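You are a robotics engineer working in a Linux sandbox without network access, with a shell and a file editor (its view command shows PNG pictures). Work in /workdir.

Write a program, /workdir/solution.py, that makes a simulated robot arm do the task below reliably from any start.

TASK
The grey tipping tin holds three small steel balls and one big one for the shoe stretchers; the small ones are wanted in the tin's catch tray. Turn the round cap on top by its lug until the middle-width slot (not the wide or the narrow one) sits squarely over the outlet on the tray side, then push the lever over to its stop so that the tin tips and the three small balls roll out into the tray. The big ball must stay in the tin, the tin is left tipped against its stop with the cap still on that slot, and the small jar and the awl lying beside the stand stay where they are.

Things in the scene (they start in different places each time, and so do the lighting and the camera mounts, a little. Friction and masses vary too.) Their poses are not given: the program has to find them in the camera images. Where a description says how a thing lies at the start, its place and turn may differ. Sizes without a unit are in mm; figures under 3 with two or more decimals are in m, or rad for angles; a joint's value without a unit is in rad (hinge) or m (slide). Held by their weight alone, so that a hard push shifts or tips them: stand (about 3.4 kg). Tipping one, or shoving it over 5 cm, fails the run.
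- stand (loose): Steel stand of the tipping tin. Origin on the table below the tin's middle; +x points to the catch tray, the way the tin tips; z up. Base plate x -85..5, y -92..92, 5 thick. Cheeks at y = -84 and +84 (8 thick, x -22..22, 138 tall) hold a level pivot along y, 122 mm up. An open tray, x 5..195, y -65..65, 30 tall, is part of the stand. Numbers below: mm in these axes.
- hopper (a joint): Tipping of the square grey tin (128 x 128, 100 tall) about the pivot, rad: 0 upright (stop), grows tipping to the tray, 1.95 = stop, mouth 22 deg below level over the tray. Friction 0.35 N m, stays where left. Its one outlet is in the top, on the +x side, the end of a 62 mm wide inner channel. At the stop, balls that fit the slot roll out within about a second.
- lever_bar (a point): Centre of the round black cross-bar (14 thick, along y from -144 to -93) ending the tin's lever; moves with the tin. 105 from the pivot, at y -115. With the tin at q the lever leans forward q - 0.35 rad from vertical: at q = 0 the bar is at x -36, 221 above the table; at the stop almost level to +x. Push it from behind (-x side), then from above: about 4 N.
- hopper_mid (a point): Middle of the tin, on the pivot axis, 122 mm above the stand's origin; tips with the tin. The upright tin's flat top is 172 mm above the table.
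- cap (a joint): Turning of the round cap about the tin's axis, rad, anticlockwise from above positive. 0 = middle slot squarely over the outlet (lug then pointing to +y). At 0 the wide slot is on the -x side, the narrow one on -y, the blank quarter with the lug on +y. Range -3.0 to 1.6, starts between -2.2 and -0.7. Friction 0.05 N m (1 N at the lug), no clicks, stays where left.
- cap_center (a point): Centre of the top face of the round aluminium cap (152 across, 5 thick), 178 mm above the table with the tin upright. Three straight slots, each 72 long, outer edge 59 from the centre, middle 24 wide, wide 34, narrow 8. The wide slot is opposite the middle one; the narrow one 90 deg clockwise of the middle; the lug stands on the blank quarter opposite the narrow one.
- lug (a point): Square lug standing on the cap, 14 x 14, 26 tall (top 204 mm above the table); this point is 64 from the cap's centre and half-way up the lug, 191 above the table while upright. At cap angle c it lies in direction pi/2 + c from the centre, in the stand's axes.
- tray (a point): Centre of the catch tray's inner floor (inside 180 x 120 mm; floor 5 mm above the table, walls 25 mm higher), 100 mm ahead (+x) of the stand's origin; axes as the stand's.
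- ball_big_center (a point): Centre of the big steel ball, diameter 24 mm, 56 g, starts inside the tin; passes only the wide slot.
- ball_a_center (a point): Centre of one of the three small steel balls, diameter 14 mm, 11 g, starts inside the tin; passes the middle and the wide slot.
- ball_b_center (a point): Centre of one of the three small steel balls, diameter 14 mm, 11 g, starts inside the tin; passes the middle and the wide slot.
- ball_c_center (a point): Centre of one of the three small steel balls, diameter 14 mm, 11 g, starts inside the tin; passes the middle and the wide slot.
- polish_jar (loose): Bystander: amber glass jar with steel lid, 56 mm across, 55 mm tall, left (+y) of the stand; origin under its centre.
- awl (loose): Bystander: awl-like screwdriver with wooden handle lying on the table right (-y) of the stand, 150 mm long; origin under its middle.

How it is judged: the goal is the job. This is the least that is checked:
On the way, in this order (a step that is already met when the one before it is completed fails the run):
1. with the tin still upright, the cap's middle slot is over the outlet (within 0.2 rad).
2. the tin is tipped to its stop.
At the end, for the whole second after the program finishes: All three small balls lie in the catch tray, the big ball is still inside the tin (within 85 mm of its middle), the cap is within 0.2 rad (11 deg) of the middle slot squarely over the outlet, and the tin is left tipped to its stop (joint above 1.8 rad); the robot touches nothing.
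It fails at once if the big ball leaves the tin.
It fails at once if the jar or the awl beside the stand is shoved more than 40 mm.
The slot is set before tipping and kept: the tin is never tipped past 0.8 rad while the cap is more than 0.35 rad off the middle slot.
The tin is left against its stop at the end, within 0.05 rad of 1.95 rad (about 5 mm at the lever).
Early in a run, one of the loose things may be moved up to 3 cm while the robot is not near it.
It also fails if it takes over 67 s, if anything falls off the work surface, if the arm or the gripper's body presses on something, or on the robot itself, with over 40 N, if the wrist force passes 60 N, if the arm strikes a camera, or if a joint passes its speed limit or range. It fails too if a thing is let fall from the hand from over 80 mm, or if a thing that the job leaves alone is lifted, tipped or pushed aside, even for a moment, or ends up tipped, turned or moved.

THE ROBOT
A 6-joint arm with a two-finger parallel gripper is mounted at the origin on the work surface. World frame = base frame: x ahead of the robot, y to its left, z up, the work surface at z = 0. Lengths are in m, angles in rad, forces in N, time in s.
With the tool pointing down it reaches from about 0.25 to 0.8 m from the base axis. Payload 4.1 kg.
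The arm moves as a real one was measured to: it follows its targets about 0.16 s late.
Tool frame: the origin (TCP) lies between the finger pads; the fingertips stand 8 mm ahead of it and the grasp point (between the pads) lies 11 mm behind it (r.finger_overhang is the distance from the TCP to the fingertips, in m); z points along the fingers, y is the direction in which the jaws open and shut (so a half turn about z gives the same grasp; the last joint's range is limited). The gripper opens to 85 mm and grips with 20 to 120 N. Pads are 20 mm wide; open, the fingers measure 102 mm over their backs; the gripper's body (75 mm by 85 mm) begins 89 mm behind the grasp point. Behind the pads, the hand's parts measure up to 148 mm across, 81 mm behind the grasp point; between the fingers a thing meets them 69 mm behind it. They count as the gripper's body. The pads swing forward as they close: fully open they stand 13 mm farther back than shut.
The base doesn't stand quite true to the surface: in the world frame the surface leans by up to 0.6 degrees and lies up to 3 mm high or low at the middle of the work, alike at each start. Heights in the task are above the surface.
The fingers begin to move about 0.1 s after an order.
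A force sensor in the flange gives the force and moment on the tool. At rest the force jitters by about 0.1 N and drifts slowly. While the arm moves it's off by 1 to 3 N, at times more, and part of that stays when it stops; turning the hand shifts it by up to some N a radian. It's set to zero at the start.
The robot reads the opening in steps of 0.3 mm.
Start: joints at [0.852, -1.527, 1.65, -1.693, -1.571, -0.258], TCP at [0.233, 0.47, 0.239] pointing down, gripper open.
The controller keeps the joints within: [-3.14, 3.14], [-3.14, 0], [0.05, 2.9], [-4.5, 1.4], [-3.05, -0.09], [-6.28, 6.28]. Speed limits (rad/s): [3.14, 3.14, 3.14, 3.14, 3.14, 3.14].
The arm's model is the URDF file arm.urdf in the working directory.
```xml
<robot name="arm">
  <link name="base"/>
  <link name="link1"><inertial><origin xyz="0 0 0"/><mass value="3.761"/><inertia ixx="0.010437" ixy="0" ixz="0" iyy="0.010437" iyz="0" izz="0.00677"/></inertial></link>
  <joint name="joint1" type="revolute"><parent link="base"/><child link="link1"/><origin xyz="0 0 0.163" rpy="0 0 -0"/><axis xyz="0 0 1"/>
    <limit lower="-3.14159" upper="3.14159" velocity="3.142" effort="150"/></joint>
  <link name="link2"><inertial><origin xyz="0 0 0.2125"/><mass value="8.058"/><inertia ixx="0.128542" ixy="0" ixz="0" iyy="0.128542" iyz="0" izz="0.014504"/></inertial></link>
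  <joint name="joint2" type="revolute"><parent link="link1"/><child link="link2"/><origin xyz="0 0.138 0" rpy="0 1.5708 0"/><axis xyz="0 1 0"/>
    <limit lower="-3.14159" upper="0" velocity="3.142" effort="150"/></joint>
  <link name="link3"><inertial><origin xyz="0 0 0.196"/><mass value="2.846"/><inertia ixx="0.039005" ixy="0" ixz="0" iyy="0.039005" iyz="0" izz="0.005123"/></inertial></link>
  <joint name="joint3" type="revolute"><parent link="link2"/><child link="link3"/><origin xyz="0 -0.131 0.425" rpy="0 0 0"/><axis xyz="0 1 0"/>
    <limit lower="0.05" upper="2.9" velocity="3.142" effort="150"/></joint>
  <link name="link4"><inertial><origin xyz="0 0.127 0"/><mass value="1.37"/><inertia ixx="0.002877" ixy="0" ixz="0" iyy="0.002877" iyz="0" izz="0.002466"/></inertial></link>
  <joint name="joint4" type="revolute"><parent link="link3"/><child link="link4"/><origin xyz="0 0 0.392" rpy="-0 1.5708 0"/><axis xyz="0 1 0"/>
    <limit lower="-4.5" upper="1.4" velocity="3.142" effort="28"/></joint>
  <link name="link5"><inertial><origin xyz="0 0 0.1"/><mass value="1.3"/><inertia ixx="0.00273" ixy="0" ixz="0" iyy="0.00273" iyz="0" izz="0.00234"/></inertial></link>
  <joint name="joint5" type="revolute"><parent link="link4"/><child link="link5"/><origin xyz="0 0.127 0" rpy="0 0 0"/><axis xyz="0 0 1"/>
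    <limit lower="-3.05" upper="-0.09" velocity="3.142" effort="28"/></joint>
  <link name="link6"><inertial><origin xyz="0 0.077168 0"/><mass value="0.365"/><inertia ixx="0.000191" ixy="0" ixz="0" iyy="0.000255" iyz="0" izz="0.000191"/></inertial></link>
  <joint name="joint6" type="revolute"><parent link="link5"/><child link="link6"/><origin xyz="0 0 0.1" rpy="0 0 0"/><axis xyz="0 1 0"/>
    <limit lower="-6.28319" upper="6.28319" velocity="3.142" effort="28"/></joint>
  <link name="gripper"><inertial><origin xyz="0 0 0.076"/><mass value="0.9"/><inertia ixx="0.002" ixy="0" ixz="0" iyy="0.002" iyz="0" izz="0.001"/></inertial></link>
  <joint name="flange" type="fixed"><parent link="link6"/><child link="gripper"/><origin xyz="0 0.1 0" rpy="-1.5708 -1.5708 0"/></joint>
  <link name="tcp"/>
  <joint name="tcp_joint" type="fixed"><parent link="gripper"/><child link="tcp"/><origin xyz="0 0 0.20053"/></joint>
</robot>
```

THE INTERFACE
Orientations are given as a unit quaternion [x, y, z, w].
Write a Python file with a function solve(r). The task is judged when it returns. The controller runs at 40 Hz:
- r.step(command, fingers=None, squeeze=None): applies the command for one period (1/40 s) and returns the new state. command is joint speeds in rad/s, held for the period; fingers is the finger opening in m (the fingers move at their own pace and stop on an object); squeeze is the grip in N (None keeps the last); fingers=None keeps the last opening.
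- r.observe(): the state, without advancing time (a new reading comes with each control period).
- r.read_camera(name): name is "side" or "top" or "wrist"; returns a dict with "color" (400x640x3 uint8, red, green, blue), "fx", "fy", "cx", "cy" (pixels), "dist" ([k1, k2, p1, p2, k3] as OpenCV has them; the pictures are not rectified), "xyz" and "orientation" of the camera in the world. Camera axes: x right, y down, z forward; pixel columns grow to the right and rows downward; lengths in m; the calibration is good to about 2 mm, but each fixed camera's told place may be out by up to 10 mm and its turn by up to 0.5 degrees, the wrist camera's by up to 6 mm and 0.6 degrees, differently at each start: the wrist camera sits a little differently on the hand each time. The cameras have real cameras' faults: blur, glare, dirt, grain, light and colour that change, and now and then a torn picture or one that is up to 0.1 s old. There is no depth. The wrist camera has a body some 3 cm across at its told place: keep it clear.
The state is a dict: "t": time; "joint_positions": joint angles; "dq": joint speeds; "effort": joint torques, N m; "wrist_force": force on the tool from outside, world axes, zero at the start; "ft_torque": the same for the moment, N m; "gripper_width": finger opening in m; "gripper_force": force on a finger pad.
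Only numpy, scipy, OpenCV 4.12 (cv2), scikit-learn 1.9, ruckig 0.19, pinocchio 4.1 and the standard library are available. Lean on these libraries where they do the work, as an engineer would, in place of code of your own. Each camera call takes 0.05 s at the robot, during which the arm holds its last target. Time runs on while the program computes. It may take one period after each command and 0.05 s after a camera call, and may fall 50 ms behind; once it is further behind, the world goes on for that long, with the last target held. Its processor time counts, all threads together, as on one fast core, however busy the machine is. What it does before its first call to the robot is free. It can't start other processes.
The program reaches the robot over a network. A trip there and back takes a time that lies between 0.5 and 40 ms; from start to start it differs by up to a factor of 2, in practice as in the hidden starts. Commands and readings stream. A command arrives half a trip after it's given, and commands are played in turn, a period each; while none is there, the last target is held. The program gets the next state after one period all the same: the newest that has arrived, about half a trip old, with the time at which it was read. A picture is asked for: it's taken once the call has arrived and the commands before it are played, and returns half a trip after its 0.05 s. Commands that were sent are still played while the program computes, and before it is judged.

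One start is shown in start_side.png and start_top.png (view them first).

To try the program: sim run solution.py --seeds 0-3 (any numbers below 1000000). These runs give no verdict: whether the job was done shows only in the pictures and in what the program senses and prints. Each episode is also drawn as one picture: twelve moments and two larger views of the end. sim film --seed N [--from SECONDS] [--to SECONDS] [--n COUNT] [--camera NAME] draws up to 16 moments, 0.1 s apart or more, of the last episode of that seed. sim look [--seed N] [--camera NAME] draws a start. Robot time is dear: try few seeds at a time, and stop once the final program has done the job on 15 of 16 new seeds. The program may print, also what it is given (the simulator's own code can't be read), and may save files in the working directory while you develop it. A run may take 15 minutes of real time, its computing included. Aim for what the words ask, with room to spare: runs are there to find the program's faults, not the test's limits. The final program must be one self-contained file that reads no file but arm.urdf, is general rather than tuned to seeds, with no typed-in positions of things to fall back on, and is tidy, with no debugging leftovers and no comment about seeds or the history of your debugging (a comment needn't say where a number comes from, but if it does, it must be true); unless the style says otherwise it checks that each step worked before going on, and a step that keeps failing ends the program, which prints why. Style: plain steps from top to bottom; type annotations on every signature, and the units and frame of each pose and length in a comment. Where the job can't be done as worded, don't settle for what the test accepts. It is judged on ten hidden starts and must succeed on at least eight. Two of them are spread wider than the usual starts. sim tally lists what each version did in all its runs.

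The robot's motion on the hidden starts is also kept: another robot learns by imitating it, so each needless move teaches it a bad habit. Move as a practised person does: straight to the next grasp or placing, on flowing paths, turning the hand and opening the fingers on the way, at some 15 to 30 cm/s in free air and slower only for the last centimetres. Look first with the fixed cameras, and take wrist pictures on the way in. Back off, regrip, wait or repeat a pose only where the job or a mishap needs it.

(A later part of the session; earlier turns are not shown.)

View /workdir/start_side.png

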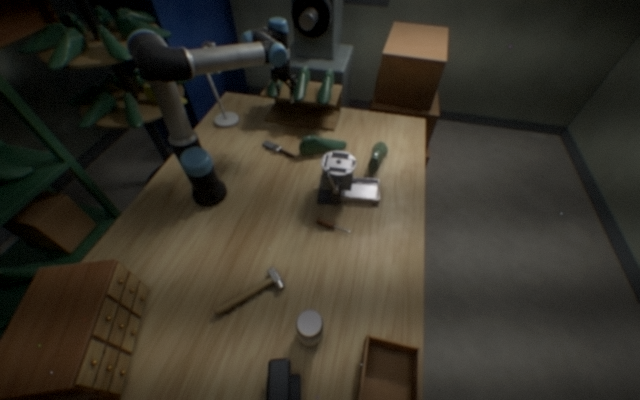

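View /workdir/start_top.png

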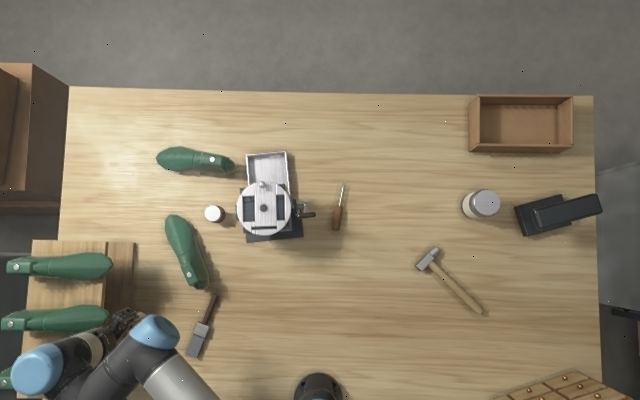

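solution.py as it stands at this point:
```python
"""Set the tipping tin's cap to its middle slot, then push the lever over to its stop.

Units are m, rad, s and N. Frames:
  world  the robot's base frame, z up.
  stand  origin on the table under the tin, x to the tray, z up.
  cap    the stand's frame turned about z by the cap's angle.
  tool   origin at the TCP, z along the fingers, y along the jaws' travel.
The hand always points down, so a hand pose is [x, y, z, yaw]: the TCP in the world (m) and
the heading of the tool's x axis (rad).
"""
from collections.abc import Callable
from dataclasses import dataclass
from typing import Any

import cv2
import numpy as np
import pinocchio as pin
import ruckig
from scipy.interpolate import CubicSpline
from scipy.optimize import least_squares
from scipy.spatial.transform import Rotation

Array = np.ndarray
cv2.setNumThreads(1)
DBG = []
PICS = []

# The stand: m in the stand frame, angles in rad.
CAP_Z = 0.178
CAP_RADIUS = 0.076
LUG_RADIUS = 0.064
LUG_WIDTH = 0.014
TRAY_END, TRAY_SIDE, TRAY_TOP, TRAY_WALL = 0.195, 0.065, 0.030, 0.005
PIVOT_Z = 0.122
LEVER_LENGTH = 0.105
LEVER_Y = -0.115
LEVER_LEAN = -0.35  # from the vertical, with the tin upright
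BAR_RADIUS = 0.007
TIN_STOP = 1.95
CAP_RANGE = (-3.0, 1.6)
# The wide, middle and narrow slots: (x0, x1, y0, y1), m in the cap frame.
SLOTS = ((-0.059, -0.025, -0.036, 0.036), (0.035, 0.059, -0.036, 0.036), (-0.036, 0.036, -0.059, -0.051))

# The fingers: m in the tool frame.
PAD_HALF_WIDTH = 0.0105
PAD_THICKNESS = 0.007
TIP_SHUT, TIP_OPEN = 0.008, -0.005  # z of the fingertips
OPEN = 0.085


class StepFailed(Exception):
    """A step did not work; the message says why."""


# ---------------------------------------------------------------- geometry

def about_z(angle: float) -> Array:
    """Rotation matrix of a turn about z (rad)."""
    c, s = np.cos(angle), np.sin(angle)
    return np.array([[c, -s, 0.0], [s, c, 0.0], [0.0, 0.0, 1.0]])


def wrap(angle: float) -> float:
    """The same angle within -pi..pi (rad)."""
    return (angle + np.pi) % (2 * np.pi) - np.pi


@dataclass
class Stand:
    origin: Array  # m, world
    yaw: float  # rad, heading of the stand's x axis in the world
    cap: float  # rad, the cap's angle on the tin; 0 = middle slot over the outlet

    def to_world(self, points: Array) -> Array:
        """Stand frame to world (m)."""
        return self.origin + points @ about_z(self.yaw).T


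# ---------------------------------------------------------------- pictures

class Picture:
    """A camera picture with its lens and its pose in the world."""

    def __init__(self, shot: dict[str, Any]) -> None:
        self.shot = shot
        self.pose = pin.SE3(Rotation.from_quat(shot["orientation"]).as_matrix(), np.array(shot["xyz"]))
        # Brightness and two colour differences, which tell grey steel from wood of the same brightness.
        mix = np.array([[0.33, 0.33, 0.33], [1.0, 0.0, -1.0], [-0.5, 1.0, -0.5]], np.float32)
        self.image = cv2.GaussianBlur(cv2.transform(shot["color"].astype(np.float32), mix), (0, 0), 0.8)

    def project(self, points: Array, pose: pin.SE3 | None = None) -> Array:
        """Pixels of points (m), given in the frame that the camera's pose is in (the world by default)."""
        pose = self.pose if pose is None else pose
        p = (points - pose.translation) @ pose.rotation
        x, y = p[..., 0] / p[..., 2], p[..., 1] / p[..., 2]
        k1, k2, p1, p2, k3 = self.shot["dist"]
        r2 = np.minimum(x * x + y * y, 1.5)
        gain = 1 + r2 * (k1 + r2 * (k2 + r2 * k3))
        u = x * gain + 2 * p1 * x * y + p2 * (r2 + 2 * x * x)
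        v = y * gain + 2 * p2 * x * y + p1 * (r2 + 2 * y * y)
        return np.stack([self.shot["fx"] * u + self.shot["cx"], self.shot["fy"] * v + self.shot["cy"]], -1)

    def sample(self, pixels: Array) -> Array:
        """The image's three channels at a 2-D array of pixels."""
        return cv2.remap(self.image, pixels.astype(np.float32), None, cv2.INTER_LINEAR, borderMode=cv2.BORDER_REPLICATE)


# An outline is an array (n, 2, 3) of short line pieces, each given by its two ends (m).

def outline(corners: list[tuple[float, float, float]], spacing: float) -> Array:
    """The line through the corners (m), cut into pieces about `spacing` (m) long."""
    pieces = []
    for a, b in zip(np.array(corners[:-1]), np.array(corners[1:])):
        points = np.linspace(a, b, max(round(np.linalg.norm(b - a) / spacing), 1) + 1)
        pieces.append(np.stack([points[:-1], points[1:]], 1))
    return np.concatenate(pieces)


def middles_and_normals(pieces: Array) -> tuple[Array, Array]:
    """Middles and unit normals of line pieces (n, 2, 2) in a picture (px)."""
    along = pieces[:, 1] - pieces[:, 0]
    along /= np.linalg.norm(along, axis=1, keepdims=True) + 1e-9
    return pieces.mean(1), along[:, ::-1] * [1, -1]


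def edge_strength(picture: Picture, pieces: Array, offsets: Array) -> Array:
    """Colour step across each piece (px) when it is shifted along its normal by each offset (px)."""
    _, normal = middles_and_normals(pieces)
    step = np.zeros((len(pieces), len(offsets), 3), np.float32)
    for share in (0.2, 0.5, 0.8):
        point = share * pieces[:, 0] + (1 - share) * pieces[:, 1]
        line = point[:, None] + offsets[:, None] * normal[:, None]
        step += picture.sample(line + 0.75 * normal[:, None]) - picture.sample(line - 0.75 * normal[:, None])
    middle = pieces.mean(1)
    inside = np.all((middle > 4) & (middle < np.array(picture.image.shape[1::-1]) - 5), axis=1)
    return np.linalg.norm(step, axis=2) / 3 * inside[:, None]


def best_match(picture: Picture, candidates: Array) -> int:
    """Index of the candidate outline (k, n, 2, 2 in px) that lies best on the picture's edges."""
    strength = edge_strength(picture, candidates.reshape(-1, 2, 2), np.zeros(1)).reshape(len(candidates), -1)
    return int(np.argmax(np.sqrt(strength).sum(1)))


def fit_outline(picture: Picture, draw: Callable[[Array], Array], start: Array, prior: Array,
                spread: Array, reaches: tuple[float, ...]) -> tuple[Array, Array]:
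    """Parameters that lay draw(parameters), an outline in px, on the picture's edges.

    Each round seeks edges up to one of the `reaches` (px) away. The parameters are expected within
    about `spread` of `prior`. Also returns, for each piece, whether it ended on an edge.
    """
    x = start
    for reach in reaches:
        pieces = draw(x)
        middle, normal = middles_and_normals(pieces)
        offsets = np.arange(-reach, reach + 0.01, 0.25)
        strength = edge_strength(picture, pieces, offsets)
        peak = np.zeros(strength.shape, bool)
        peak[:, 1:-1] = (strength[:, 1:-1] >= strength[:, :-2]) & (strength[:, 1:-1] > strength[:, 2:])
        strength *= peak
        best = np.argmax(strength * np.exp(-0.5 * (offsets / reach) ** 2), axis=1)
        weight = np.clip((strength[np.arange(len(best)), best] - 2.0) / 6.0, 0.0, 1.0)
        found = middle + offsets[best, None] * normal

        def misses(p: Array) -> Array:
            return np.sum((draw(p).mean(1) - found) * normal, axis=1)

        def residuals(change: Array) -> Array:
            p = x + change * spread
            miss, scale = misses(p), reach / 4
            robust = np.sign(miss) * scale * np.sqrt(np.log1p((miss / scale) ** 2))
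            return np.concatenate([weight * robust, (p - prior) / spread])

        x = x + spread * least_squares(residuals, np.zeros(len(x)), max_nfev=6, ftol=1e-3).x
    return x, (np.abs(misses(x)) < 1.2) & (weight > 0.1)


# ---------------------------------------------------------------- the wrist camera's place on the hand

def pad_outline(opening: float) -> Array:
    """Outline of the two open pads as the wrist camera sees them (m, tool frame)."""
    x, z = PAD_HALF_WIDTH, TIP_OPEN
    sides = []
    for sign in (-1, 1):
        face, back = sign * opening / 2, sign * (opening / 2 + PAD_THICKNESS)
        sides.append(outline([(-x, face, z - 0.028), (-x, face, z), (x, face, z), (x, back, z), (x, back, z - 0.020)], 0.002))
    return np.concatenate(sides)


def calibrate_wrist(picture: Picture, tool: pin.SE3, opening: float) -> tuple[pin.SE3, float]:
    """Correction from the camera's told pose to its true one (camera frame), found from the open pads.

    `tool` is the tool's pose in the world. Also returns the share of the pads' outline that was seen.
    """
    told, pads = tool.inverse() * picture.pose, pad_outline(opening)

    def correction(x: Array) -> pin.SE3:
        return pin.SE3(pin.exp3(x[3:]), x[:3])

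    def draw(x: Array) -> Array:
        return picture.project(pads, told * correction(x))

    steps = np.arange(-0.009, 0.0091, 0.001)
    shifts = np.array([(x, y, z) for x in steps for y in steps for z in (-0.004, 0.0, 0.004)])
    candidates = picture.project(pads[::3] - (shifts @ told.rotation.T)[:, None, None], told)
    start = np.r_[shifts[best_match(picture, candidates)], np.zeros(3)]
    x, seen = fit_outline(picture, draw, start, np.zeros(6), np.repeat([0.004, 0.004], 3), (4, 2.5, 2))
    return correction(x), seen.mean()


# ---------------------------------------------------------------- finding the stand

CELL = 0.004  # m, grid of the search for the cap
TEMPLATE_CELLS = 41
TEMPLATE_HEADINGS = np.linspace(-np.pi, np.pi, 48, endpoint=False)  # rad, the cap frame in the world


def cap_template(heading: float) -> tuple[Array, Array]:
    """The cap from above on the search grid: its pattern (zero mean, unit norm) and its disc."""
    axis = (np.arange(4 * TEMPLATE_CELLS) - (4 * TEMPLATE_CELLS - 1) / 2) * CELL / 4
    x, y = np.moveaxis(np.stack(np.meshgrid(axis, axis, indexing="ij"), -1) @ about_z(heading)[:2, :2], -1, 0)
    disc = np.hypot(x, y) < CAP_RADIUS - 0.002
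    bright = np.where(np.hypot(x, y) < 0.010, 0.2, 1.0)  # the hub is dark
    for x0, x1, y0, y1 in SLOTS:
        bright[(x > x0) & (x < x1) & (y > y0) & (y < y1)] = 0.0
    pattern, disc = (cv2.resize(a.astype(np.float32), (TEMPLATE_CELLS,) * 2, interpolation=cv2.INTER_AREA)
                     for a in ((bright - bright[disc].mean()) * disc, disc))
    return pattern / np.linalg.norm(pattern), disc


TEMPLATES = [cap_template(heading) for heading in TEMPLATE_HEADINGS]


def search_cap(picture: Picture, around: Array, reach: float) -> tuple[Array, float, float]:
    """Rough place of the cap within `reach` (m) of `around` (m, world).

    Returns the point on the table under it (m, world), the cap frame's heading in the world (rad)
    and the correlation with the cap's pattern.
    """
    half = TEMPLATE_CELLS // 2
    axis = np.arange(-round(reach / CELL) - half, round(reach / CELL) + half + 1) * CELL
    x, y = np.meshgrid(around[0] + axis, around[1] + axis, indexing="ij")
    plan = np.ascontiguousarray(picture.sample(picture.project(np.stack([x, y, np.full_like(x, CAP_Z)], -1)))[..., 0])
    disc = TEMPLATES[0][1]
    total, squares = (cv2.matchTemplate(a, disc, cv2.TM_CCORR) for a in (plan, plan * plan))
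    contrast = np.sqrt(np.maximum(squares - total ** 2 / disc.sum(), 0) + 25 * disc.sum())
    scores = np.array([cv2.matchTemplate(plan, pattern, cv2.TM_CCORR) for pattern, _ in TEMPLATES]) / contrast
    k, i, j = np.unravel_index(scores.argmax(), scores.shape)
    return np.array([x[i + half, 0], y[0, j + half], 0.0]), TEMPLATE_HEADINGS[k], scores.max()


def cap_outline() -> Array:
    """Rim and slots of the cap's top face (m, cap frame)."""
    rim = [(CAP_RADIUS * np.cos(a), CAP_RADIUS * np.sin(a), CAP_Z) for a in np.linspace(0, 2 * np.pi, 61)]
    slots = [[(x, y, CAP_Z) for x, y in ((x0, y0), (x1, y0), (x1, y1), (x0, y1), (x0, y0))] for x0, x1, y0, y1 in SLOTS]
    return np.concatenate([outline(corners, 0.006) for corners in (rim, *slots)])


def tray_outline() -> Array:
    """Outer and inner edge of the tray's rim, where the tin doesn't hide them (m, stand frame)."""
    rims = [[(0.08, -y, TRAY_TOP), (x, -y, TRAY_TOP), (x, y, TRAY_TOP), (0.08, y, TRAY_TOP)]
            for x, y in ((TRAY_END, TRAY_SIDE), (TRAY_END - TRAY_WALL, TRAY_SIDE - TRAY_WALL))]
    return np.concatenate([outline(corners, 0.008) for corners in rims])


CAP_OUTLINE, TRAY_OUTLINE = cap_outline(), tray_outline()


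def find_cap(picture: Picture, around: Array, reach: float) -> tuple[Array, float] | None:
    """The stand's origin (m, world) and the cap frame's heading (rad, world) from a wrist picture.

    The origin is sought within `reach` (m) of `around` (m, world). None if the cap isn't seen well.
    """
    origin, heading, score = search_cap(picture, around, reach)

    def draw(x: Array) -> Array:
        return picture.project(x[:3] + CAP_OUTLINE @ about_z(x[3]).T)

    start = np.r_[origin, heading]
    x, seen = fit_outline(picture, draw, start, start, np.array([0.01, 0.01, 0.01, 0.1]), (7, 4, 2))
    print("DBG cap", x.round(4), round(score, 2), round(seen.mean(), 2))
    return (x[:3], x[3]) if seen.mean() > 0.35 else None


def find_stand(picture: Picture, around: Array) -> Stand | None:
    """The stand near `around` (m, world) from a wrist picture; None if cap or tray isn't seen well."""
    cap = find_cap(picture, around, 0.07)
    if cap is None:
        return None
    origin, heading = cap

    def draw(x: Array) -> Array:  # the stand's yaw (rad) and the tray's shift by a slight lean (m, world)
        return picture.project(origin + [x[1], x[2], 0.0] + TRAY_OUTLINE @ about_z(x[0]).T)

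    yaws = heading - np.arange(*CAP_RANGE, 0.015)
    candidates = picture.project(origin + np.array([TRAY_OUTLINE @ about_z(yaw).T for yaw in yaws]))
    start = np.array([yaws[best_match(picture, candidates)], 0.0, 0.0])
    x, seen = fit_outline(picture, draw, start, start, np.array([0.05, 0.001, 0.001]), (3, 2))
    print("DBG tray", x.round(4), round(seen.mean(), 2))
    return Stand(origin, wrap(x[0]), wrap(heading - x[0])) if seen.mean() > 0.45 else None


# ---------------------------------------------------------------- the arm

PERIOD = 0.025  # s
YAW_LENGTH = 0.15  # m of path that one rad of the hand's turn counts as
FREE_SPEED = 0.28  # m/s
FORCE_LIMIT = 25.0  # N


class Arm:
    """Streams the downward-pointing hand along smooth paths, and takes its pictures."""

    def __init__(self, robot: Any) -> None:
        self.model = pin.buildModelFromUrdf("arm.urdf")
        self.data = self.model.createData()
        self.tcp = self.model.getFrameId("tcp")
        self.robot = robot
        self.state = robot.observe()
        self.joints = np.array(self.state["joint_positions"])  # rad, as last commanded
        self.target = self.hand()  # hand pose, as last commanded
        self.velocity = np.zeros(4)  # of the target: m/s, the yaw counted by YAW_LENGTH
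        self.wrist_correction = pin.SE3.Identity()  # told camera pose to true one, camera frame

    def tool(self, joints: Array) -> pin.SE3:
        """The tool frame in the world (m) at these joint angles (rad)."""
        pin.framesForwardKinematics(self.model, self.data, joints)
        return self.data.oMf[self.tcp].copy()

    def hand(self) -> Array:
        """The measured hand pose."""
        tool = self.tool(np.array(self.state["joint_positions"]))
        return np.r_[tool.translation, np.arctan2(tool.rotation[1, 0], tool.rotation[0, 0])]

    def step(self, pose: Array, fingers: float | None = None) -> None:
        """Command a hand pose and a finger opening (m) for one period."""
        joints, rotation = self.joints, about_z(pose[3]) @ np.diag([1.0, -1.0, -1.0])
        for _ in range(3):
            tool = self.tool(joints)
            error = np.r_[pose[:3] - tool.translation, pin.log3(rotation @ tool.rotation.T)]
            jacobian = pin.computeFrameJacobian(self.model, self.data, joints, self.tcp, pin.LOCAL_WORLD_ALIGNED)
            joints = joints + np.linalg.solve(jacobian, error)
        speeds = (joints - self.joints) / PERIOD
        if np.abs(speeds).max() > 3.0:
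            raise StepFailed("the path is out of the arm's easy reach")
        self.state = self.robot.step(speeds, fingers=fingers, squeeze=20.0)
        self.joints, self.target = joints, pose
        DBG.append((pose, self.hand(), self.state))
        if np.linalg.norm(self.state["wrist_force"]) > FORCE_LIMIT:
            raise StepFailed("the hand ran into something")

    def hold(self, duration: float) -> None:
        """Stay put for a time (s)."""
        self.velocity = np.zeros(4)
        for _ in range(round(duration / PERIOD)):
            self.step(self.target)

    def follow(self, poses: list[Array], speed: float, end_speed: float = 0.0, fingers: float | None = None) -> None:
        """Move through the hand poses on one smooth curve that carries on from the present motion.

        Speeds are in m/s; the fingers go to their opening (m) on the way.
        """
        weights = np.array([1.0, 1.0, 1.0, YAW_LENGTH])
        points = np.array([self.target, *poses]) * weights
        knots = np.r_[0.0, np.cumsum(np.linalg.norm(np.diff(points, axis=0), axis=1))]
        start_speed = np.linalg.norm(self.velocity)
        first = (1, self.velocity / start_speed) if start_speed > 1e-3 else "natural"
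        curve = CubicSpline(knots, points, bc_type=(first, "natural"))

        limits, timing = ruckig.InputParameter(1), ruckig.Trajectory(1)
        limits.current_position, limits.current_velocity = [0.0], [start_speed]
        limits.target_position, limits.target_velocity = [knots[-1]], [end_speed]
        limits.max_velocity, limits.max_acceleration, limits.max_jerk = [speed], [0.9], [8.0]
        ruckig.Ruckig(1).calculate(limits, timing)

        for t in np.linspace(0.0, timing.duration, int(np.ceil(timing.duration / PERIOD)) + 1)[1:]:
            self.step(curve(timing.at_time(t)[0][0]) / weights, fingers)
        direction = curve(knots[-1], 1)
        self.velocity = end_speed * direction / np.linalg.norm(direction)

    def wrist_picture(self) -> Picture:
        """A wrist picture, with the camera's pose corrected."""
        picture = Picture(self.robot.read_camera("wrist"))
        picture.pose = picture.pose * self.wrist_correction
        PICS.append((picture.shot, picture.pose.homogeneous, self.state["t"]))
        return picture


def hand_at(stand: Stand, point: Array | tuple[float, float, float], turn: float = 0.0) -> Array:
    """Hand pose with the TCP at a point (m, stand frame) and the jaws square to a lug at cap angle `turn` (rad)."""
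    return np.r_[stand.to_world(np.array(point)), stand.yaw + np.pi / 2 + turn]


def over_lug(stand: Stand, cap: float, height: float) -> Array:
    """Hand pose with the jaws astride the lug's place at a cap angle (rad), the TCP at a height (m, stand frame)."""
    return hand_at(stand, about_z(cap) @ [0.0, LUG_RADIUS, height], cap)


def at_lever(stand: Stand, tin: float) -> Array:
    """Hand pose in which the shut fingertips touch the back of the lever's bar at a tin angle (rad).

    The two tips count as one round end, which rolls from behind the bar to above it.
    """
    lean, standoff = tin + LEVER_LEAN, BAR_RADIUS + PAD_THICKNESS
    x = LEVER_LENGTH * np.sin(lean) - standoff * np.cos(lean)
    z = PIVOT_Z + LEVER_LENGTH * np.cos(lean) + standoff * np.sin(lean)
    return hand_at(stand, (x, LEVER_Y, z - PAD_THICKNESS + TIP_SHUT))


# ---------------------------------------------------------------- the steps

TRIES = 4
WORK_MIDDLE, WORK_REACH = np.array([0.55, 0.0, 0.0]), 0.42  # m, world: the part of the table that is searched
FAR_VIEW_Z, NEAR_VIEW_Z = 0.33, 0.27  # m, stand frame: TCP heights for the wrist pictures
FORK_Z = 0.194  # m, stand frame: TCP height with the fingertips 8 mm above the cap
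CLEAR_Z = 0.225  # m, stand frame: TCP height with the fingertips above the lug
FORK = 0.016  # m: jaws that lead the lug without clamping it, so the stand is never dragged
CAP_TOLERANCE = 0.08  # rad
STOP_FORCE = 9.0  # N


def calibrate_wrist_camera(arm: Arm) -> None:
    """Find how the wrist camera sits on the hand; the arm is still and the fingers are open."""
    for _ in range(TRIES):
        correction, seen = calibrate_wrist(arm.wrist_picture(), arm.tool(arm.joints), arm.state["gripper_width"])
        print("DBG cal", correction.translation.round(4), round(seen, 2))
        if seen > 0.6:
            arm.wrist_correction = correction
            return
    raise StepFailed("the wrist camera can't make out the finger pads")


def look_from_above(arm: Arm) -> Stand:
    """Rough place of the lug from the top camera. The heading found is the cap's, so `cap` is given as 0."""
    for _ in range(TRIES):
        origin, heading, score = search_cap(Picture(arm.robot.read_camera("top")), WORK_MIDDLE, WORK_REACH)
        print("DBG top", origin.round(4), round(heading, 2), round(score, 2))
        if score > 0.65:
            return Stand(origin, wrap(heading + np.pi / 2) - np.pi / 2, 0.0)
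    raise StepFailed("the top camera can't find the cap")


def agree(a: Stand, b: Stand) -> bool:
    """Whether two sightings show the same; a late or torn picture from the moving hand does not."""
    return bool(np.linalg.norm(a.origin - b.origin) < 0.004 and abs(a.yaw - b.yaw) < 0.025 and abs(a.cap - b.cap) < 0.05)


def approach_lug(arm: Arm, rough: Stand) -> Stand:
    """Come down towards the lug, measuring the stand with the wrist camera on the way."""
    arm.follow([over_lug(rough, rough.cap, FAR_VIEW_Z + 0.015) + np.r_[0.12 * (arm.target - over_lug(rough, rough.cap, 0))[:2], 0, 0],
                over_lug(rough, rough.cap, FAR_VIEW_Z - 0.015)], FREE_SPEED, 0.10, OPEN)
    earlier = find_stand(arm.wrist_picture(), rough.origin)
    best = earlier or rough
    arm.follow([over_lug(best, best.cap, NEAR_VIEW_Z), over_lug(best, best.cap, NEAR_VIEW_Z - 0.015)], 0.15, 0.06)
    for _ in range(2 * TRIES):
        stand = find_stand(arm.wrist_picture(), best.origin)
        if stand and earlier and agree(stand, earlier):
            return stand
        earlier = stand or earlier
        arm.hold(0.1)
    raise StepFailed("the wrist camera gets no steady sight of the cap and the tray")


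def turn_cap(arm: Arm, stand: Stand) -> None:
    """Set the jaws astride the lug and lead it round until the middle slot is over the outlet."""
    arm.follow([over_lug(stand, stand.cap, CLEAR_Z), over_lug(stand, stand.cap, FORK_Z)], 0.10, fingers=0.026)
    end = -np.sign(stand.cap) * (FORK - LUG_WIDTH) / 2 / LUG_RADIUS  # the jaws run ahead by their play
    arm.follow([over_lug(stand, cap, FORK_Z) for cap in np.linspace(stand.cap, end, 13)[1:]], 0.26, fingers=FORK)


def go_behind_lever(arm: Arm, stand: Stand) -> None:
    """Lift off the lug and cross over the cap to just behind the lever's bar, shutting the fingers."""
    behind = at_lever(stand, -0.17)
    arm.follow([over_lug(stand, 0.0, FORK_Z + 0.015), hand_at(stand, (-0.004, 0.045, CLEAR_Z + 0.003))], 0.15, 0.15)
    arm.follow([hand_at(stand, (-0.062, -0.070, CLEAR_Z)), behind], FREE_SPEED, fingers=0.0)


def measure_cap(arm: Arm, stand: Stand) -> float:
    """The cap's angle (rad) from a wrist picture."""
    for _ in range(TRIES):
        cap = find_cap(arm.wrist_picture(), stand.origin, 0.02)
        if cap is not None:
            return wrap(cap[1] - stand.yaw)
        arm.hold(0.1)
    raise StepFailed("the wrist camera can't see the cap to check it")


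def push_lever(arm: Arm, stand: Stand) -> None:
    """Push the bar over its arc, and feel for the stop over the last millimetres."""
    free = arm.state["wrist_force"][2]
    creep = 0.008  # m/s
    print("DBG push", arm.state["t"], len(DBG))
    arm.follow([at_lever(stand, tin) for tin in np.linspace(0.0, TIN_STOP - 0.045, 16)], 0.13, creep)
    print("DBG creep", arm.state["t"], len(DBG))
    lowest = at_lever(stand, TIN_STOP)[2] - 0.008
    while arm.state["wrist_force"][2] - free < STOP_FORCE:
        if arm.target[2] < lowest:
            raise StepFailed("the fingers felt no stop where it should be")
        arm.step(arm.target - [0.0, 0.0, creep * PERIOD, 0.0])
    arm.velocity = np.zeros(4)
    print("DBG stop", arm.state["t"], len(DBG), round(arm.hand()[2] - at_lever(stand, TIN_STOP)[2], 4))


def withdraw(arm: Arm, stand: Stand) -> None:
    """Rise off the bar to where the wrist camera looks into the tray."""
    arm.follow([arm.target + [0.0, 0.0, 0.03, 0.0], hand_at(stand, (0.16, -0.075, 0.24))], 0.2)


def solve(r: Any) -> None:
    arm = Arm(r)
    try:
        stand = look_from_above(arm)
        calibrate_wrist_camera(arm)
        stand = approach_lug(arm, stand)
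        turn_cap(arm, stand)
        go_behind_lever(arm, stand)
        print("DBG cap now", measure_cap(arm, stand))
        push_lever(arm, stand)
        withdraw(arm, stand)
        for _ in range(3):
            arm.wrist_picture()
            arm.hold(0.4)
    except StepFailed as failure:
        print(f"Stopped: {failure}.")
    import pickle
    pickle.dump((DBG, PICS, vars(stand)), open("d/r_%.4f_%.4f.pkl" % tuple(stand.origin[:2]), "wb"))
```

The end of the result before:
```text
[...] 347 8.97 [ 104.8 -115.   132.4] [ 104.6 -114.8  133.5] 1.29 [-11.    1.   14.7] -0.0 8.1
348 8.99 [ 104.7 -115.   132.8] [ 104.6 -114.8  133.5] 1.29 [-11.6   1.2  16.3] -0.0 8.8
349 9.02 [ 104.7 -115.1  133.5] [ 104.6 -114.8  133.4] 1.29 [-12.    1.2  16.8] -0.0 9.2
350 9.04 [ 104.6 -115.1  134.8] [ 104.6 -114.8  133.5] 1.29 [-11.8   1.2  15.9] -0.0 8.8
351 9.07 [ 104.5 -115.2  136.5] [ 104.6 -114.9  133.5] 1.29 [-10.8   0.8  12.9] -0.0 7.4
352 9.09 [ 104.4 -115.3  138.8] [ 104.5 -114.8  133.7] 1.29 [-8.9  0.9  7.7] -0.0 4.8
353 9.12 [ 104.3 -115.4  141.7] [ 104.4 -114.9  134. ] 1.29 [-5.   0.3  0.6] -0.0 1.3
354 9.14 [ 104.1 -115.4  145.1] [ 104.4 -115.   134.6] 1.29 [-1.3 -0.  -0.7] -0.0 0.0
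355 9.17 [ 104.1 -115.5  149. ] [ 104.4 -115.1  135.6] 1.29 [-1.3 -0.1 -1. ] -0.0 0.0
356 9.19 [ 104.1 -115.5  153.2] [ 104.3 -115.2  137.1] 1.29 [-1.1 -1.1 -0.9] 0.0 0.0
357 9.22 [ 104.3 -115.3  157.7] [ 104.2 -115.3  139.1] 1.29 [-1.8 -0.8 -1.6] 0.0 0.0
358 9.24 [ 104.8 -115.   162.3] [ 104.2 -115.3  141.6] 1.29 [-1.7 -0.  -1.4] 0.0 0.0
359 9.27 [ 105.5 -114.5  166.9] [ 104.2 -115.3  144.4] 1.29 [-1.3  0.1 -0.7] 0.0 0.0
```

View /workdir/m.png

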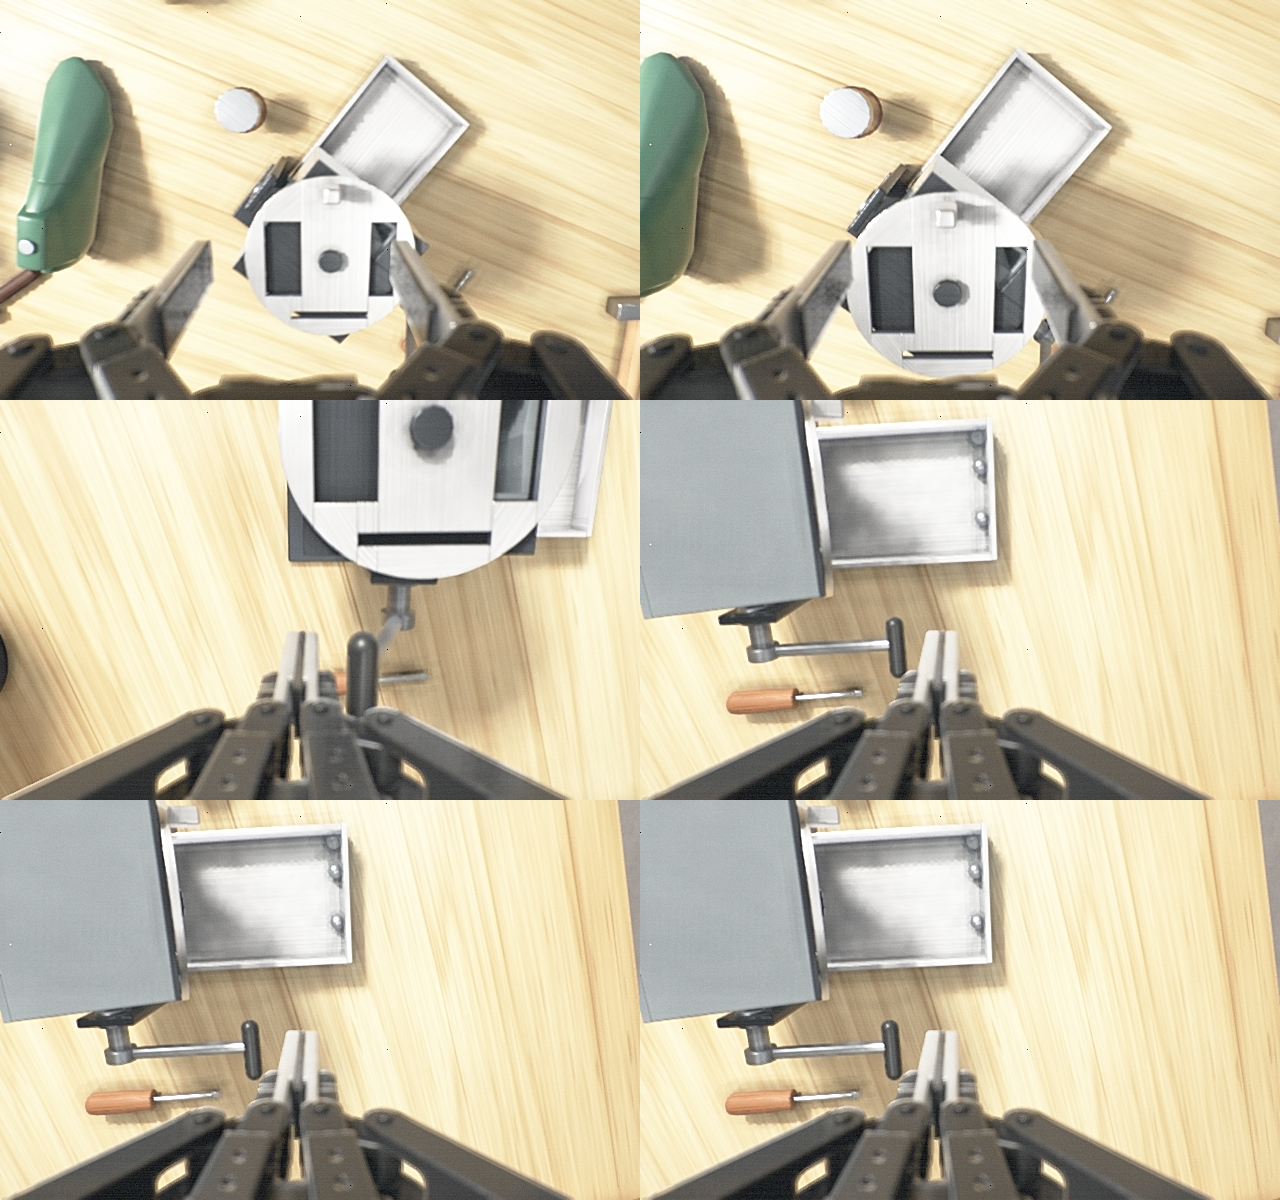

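```bash
cd /workdir; python3 - <<'E'
s=open('solution.py').read()
def rep(a,b):
    global s
    assert s.count(a)==1,a
    s=s.replace(a,b)
rep('''        points = np.array([self.target, *poses]) * weights
''','''        points = np.array([self.target, *poses])
        points[:, 3] = np.unwrap(points[:, 3])
        points *= weights
''')
rep('''def at_lever(''','''def within_reach(pose: Array) -> Array:
    """A hand pose for looking, drawn towards the base if the elbow would otherwise be almost straight."""
    span, wrist_rise, wrist_length, side_offset = 0.80, 0.1375, 0.10, 0.134  # m, from the arm's links
    limit = np.hypot(np.sqrt(span ** 2 - (pose[2] + wrist_rise) ** 2) + wrist_length, side_offset)
    return np.r_[pose[:2] * min(1.0, limit / np.linalg.norm(pose[:2])), pose[2:]]


def at_lever(''')
a=s.index("    arm.follow([over_lug(rough, rough.cap, FAR_VIEW_Z + 0.015)");b=s.index("    for _ in range(2 * TRIES)")
s=s[:a]+'''    view = within_reach(over_lug(rough, rough.cap, FAR_VIEW_Z))
    way = view - arm.target
    way[3] = wrap(way[3])
    back = np.r_[-way[:2] / np.linalg.norm(way[:2]), 0.0, 0.0]
    arch = [arm.target + way * [0.45, 0.45, 0.9, 0.55], view + 0.04 * back + [0.0, 0.0, 0.008, 0.0],
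            view + 0.01 * back - [0.0, 0.0, 0.010, 0.0]]
    arm.follow(arch, FREE_SPEED, 0.10, OPEN)
    earlier = find_stand(arm.wrist_picture(), rough.origin)
    best = earlier or rough
    arm.follow([within_reach(over_lug(best, best.cap, z)) for z in (NEAR_VIEW_Z + 0.015, NEAR_VIEW_Z)], 0.15, 0.06)
'''+s[b:]
rep("FAR_VIEW_Z, NEAR_VIEW_Z = 0.33, 0.27","FAR_VIEW_Z, NEAR_VIEW_Z = 0.32, 0.255")
rep("arm.follow([over_lug(stand, stand.cap, CLEAR_Z), over_lug(stand, stand.cap, FORK_Z)], 0.10","arm.follow([over_lug(stand, stand.cap, z) for z in np.linspace(CLEAR_Z, FORK_Z, 3)], 0.10")
rep("hand_at(stand, (0.16, -0.075, 0.24))]","within_reach(hand_at(stand, (0.14, -0.06, 0.22)))]")
rep('''        for _ in range(3):
            arm.wrist_picture()
            arm.hold(0.4)''','''        for _ in range(2):
            arm.hold(0.2)
            arm.wrist_picture()''')
open('solution.py','w').write(s)
E
sim run solution.py --seeds 1-6; sim tally
cat > t3.py <<'E'
import pickle,glob,cv2,numpy as np,os,sys
import solution as S,pinocchio as pin
fs=sorted(glob.glob('d/r_*'),key=os.path.getmtime)[-int(sys.argv[1]):]
ims=[]
for f in fs:
    D,P,st=pickle.load(open(f,'rb'));im=P[-1][0]['color'][:300,60:460,::-1].copy();cv2.putText(im,f[4:-4],(5,290),0,.5,(0,0,255));ims.append(im)
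while len(ims)%4:ims.append(ims[0]*0)
cv2.imwrite('m.png',np.vstack([np.hstack(ims[i:i+4]) for i in range(0,len(ims),4)]))
E
python3 t3.py 6
```

View /workdir/m.png

```text
seed 1: ran (12.09 s)
  peaks (forces smoothed over 0.04 s; joint_speed as a share of its limit): {'wrist_N': 17.63, 'joint_speed': 0.48}
  printed:
    DBG top [0.458 0.2   0.   ] -1.57 0.85
    DBG cal [ 0.0046 -0.0028 -0.0005] 0.82
    DBG cap [ 0.4654  0.1858 -0.0023 -1.6274] 0.74 0.81
    DBG tray [3.722e-01 8.000e-04 3.000e-04] 1.0
    DBG cap [ 0.4653  0.1856 -0.0026 -1.6266] 0.78 0.79
    DBG tray [3.725e-01 7.000e-04 2.000e-04] 1.0
    DBG cap [ 0.4646  0.1861 -0.0019  0.3775] 0.67 0.63
    DBG cap now 0.005024563402240112
    DBG push 6.4583 250
    DBG creep 8.4583 328
    DBG stop 9.3583 364 -0.0011
seed 2: ran (12.12 s)
  peaks (forces smoothed over 0.04 s; joint_speed as a share of its limit): {'wrist_N': 17.54, 'joint_speed': 0.46}
  printed:
    DBG top [ 0.522 -0.104  0.   ] -1.05 0.89
    DBG cal [-0.0003 -0.0038 -0.0032] 0.95
    DBG cap [ 0.5158 -0.1078 -0.0016 -0.9838] 0.77 0.88
    DBG tray [-0.2352  0.0009  0.0003] 0.95
    DBG cap [ 0.5156 -0.1077 -0.0019 -0.9842] 0.79 0.87
    DBG tray [-0.2353  0.0011 -0.    ] 1.0
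    DBG cap [ 0.515  -0.1074 -0.0007 -0.243 ] 0.73 0.53
    DBG cap now -0.007724110670756179
    DBG push 6.3833 247
    DBG creep 8.3917 325
    DBG stop 9.3667 364 -0.0018
seed 3: ran (13.1 s)
  peaks (forces smoothed over 0.04 s; joint_speed as a share of its limit): {'wrist_N': 15.9, 'joint_speed': 0.5}
  printed:
    DBG top [ 0.614 -0.076  0.   ] -1.7 0.88
    DBG cal [ 0.0004 -0.0003  0.0014] 0.96
    DBG cap [ 6.1240e-01 -7.2900e-02 -4.0000e-04 -1.6606e+00] 0.83 0.91
    DBG tray [ 0.1154 -0.0005  0.0009] 0.9
    DBG cap [ 6.1230e-01 -7.2900e-02 -1.1000e-03 -1.6602e+00] 0.85 0.9
    DBG tray [ 1.142e-01 -1.000e-04  8.000e-04] 1.0
    DBG cap [ 0.6123 -0.0741 -0.0021  0.1147] 0.71 0.59
    DBG cap now 0.0005294734578660254
    DBG push 7.3167 284
    DBG creep 9.3167 362
    DBG stop 10.3417 403 -0.0018
seed 4: ran (11.42 s)
  peaks (forces smoothed over 0.04 s; joint_speed as a share of its limit): {'wrist_N': 16.42, 'joint_speed': 0.44}
  printed:
    DBG top [0.53  0.128 0.   ] -1.05 0.88
    DBG cal [ 0.0005  0.0022 -0.0047] 0.89
    DBG cap [ 0.5348  0.1256 -0.0021 -0.9824] 0.78 0.9
    DBG tray [-2.357e-01  2.000e-04  3.000e-04] 0.99
    DBG cap [ 0.5348  0.1255 -0.0026 -0.981 ] 0.75 0.81
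    DBG tray [-2.357e-01  5.000e-04 -1.000e-04] 0.99
    DBG cap [ 0.5341  0.1259 -0.0029 -0.2302] 0.63 0.47
    DBG cap now 0.005486953318760701
    DBG push 5.7917 223
    DBG creep 7.7917 301
    DBG stop 8.6917 337 -0.0011
seed 5: ran (12.1 s)
  peaks (forces smoothed over 0.04 s; joint_speed as a share of its limit): {'wrist_N': 17.59, 'joint_speed': 0.47}
  printed:
    DBG top [0.542 0.184 0.   ] -1.7 0.92
    DBG cal [-0.001   0.0049 -0.0025] 0.89
    DBG cap [ 5.406e-01  1.825e-01 -7.000e-04 -1.709e+00] 0.83 0.9
    DBG tray [-0.0993  0.0003 -0.0001] 0.99
    DBG cap [ 0.5407  0.1825 -0.002  -1.7134] 0.77 0.73
    DBG tray [-0.0993  0.0006 -0.0002] 0.97
    DBG cap [ 0.5405  0.1819 -0.0008 -0.1213] 0.66 0.48
    DBG cap now -0.021955521346018525
    DBG push 6.4167 248
    DBG creep 8.4167 326
    DBG stop 9.3667 364 -0.0016
seed 6: ran (13.25 s)
  peaks (forces smoothed over 0.04 s; joint_speed as a share of its limit): {'wrist_N': 16.78, 'joint_speed': 0.49}
  printed:
    DBG top [ 0.614 -0.04   0.   ] -2.09 0.9
    DBG cal [-0.0015 -0.0017  0.0038] 0.86
    DBG cap [ 6.1750e-01 -3.9100e-02 -1.4000e-03 -2.1614e+00] 0.83 0.92
    DBG tray [-0.0294 -0.0001  0.0003] 0.99
    DBG cap [ 6.1740e-01 -3.9300e-02 -2.1000e-03 -2.1616e+00] 0.79 0.8
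    DBG tray [-0.0311  0.0002  0.0004] 1.0
    DBG cap [ 0.6164 -0.0395 -0.0028 -0.0265] 0.64 0.5
    DBG cap now 0.004583162537391328
    DBG push 7.5833 294
    DBG creep 9.6 372
    DBG stop 10.5 408 -0.0009
seed 1 drawn, picture: /workdir/pics/film_11_1.png
seed 2 drawn, picture: /workdir/pics/film_11_2.png
seed 3 drawn, picture: /workdir/pics/film_11_3.png
seed 4 drawn, picture: /workdir/pics/film_11_4.png
seed 5 drawn, picture: /workdir/pics/film_11_5.png
seed 6 drawn, picture: /workdir/pics/film_11_6.png
6 run
version 1, grab.py: 2 runs, on seeds 0-1; peak wrist force 0 N, highest fall 0 mm, largest shift of a thing to be left alone 0 mm
version 2, ex.py: 2 runs, on seeds 0-1; peak wrist force 1 N, highest fall 0 mm, largest shift of a thing to be left alone 0 mm
version 3, solution.py: 1 runs, on seeds 0; peak wrist force 18 N, highest fall 48 mm, largest shift of a thing to be left alone 0 mm
version 4, solution.py as it stands: 6 runs, on seeds 1-6; peak wrist force 18 N, highest fall 58 mm, largest shift of a thing to be left alone 0 mm
```

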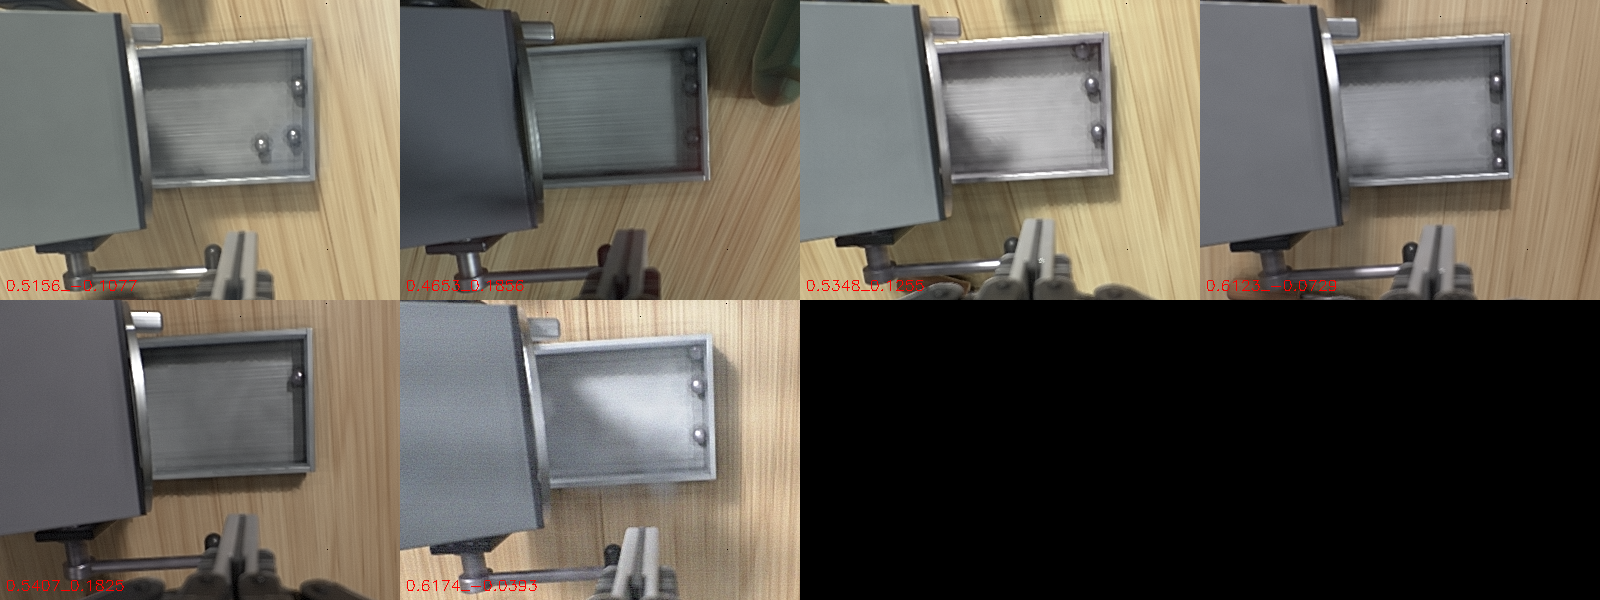

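View /workdir/pics/film_11_5.png

```bash
cd /workdir; sim film --seed 5 --from 8 --to 12 --n 16 --camera wrist;  sim film --seed 5 --from 8 --to 12 --n 4 --camera side
```

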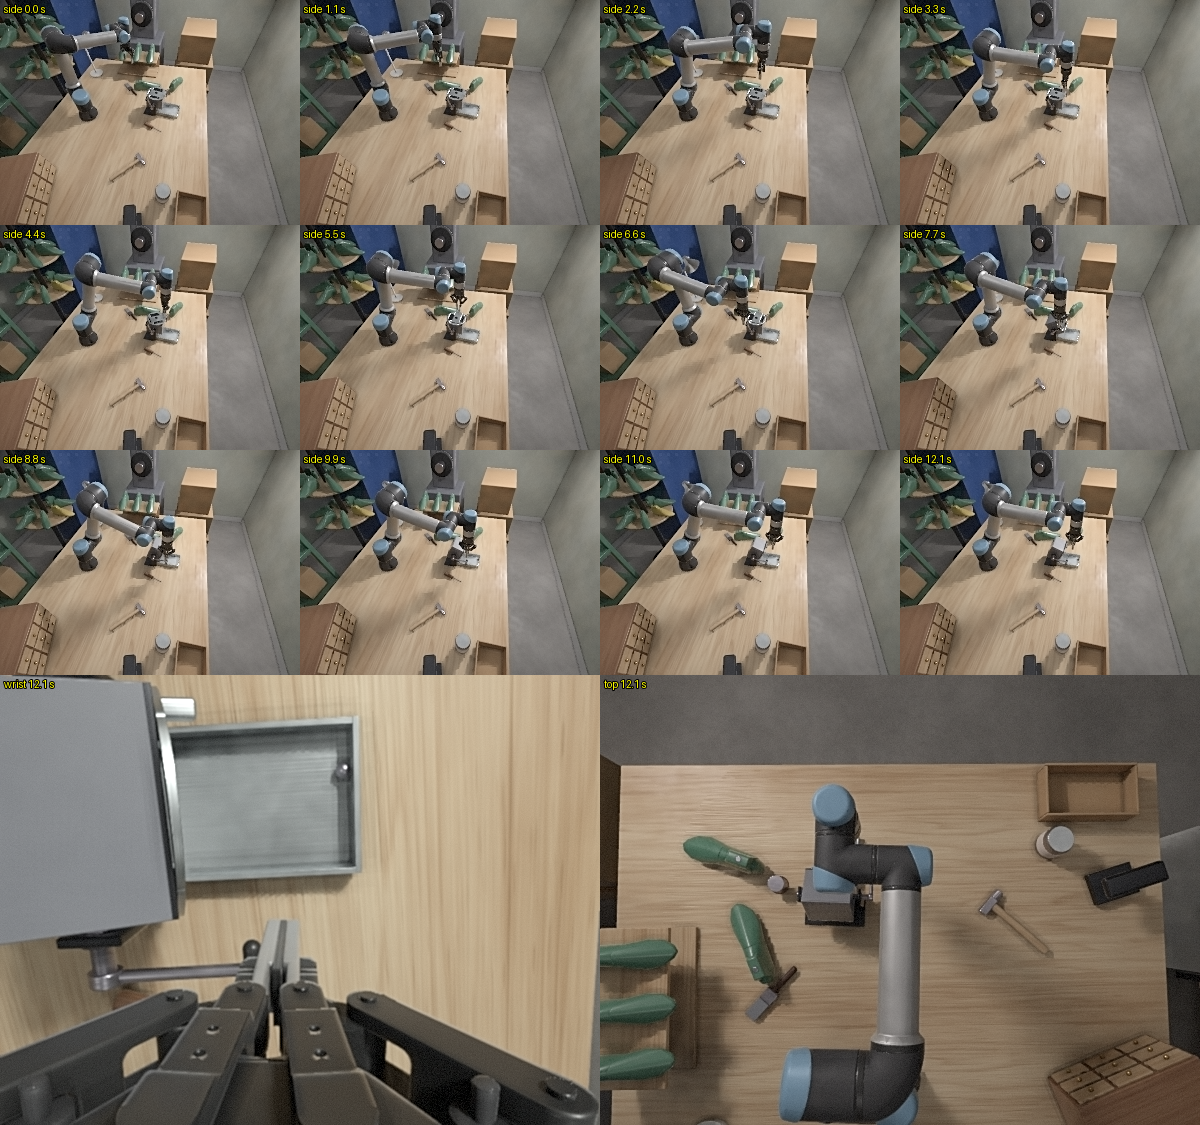

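```text
picture: /workdir/pics/part_0_5.png
picture: /workdir/pics/part_1_5.png
```

View /workdir/pics/part_0_5.png

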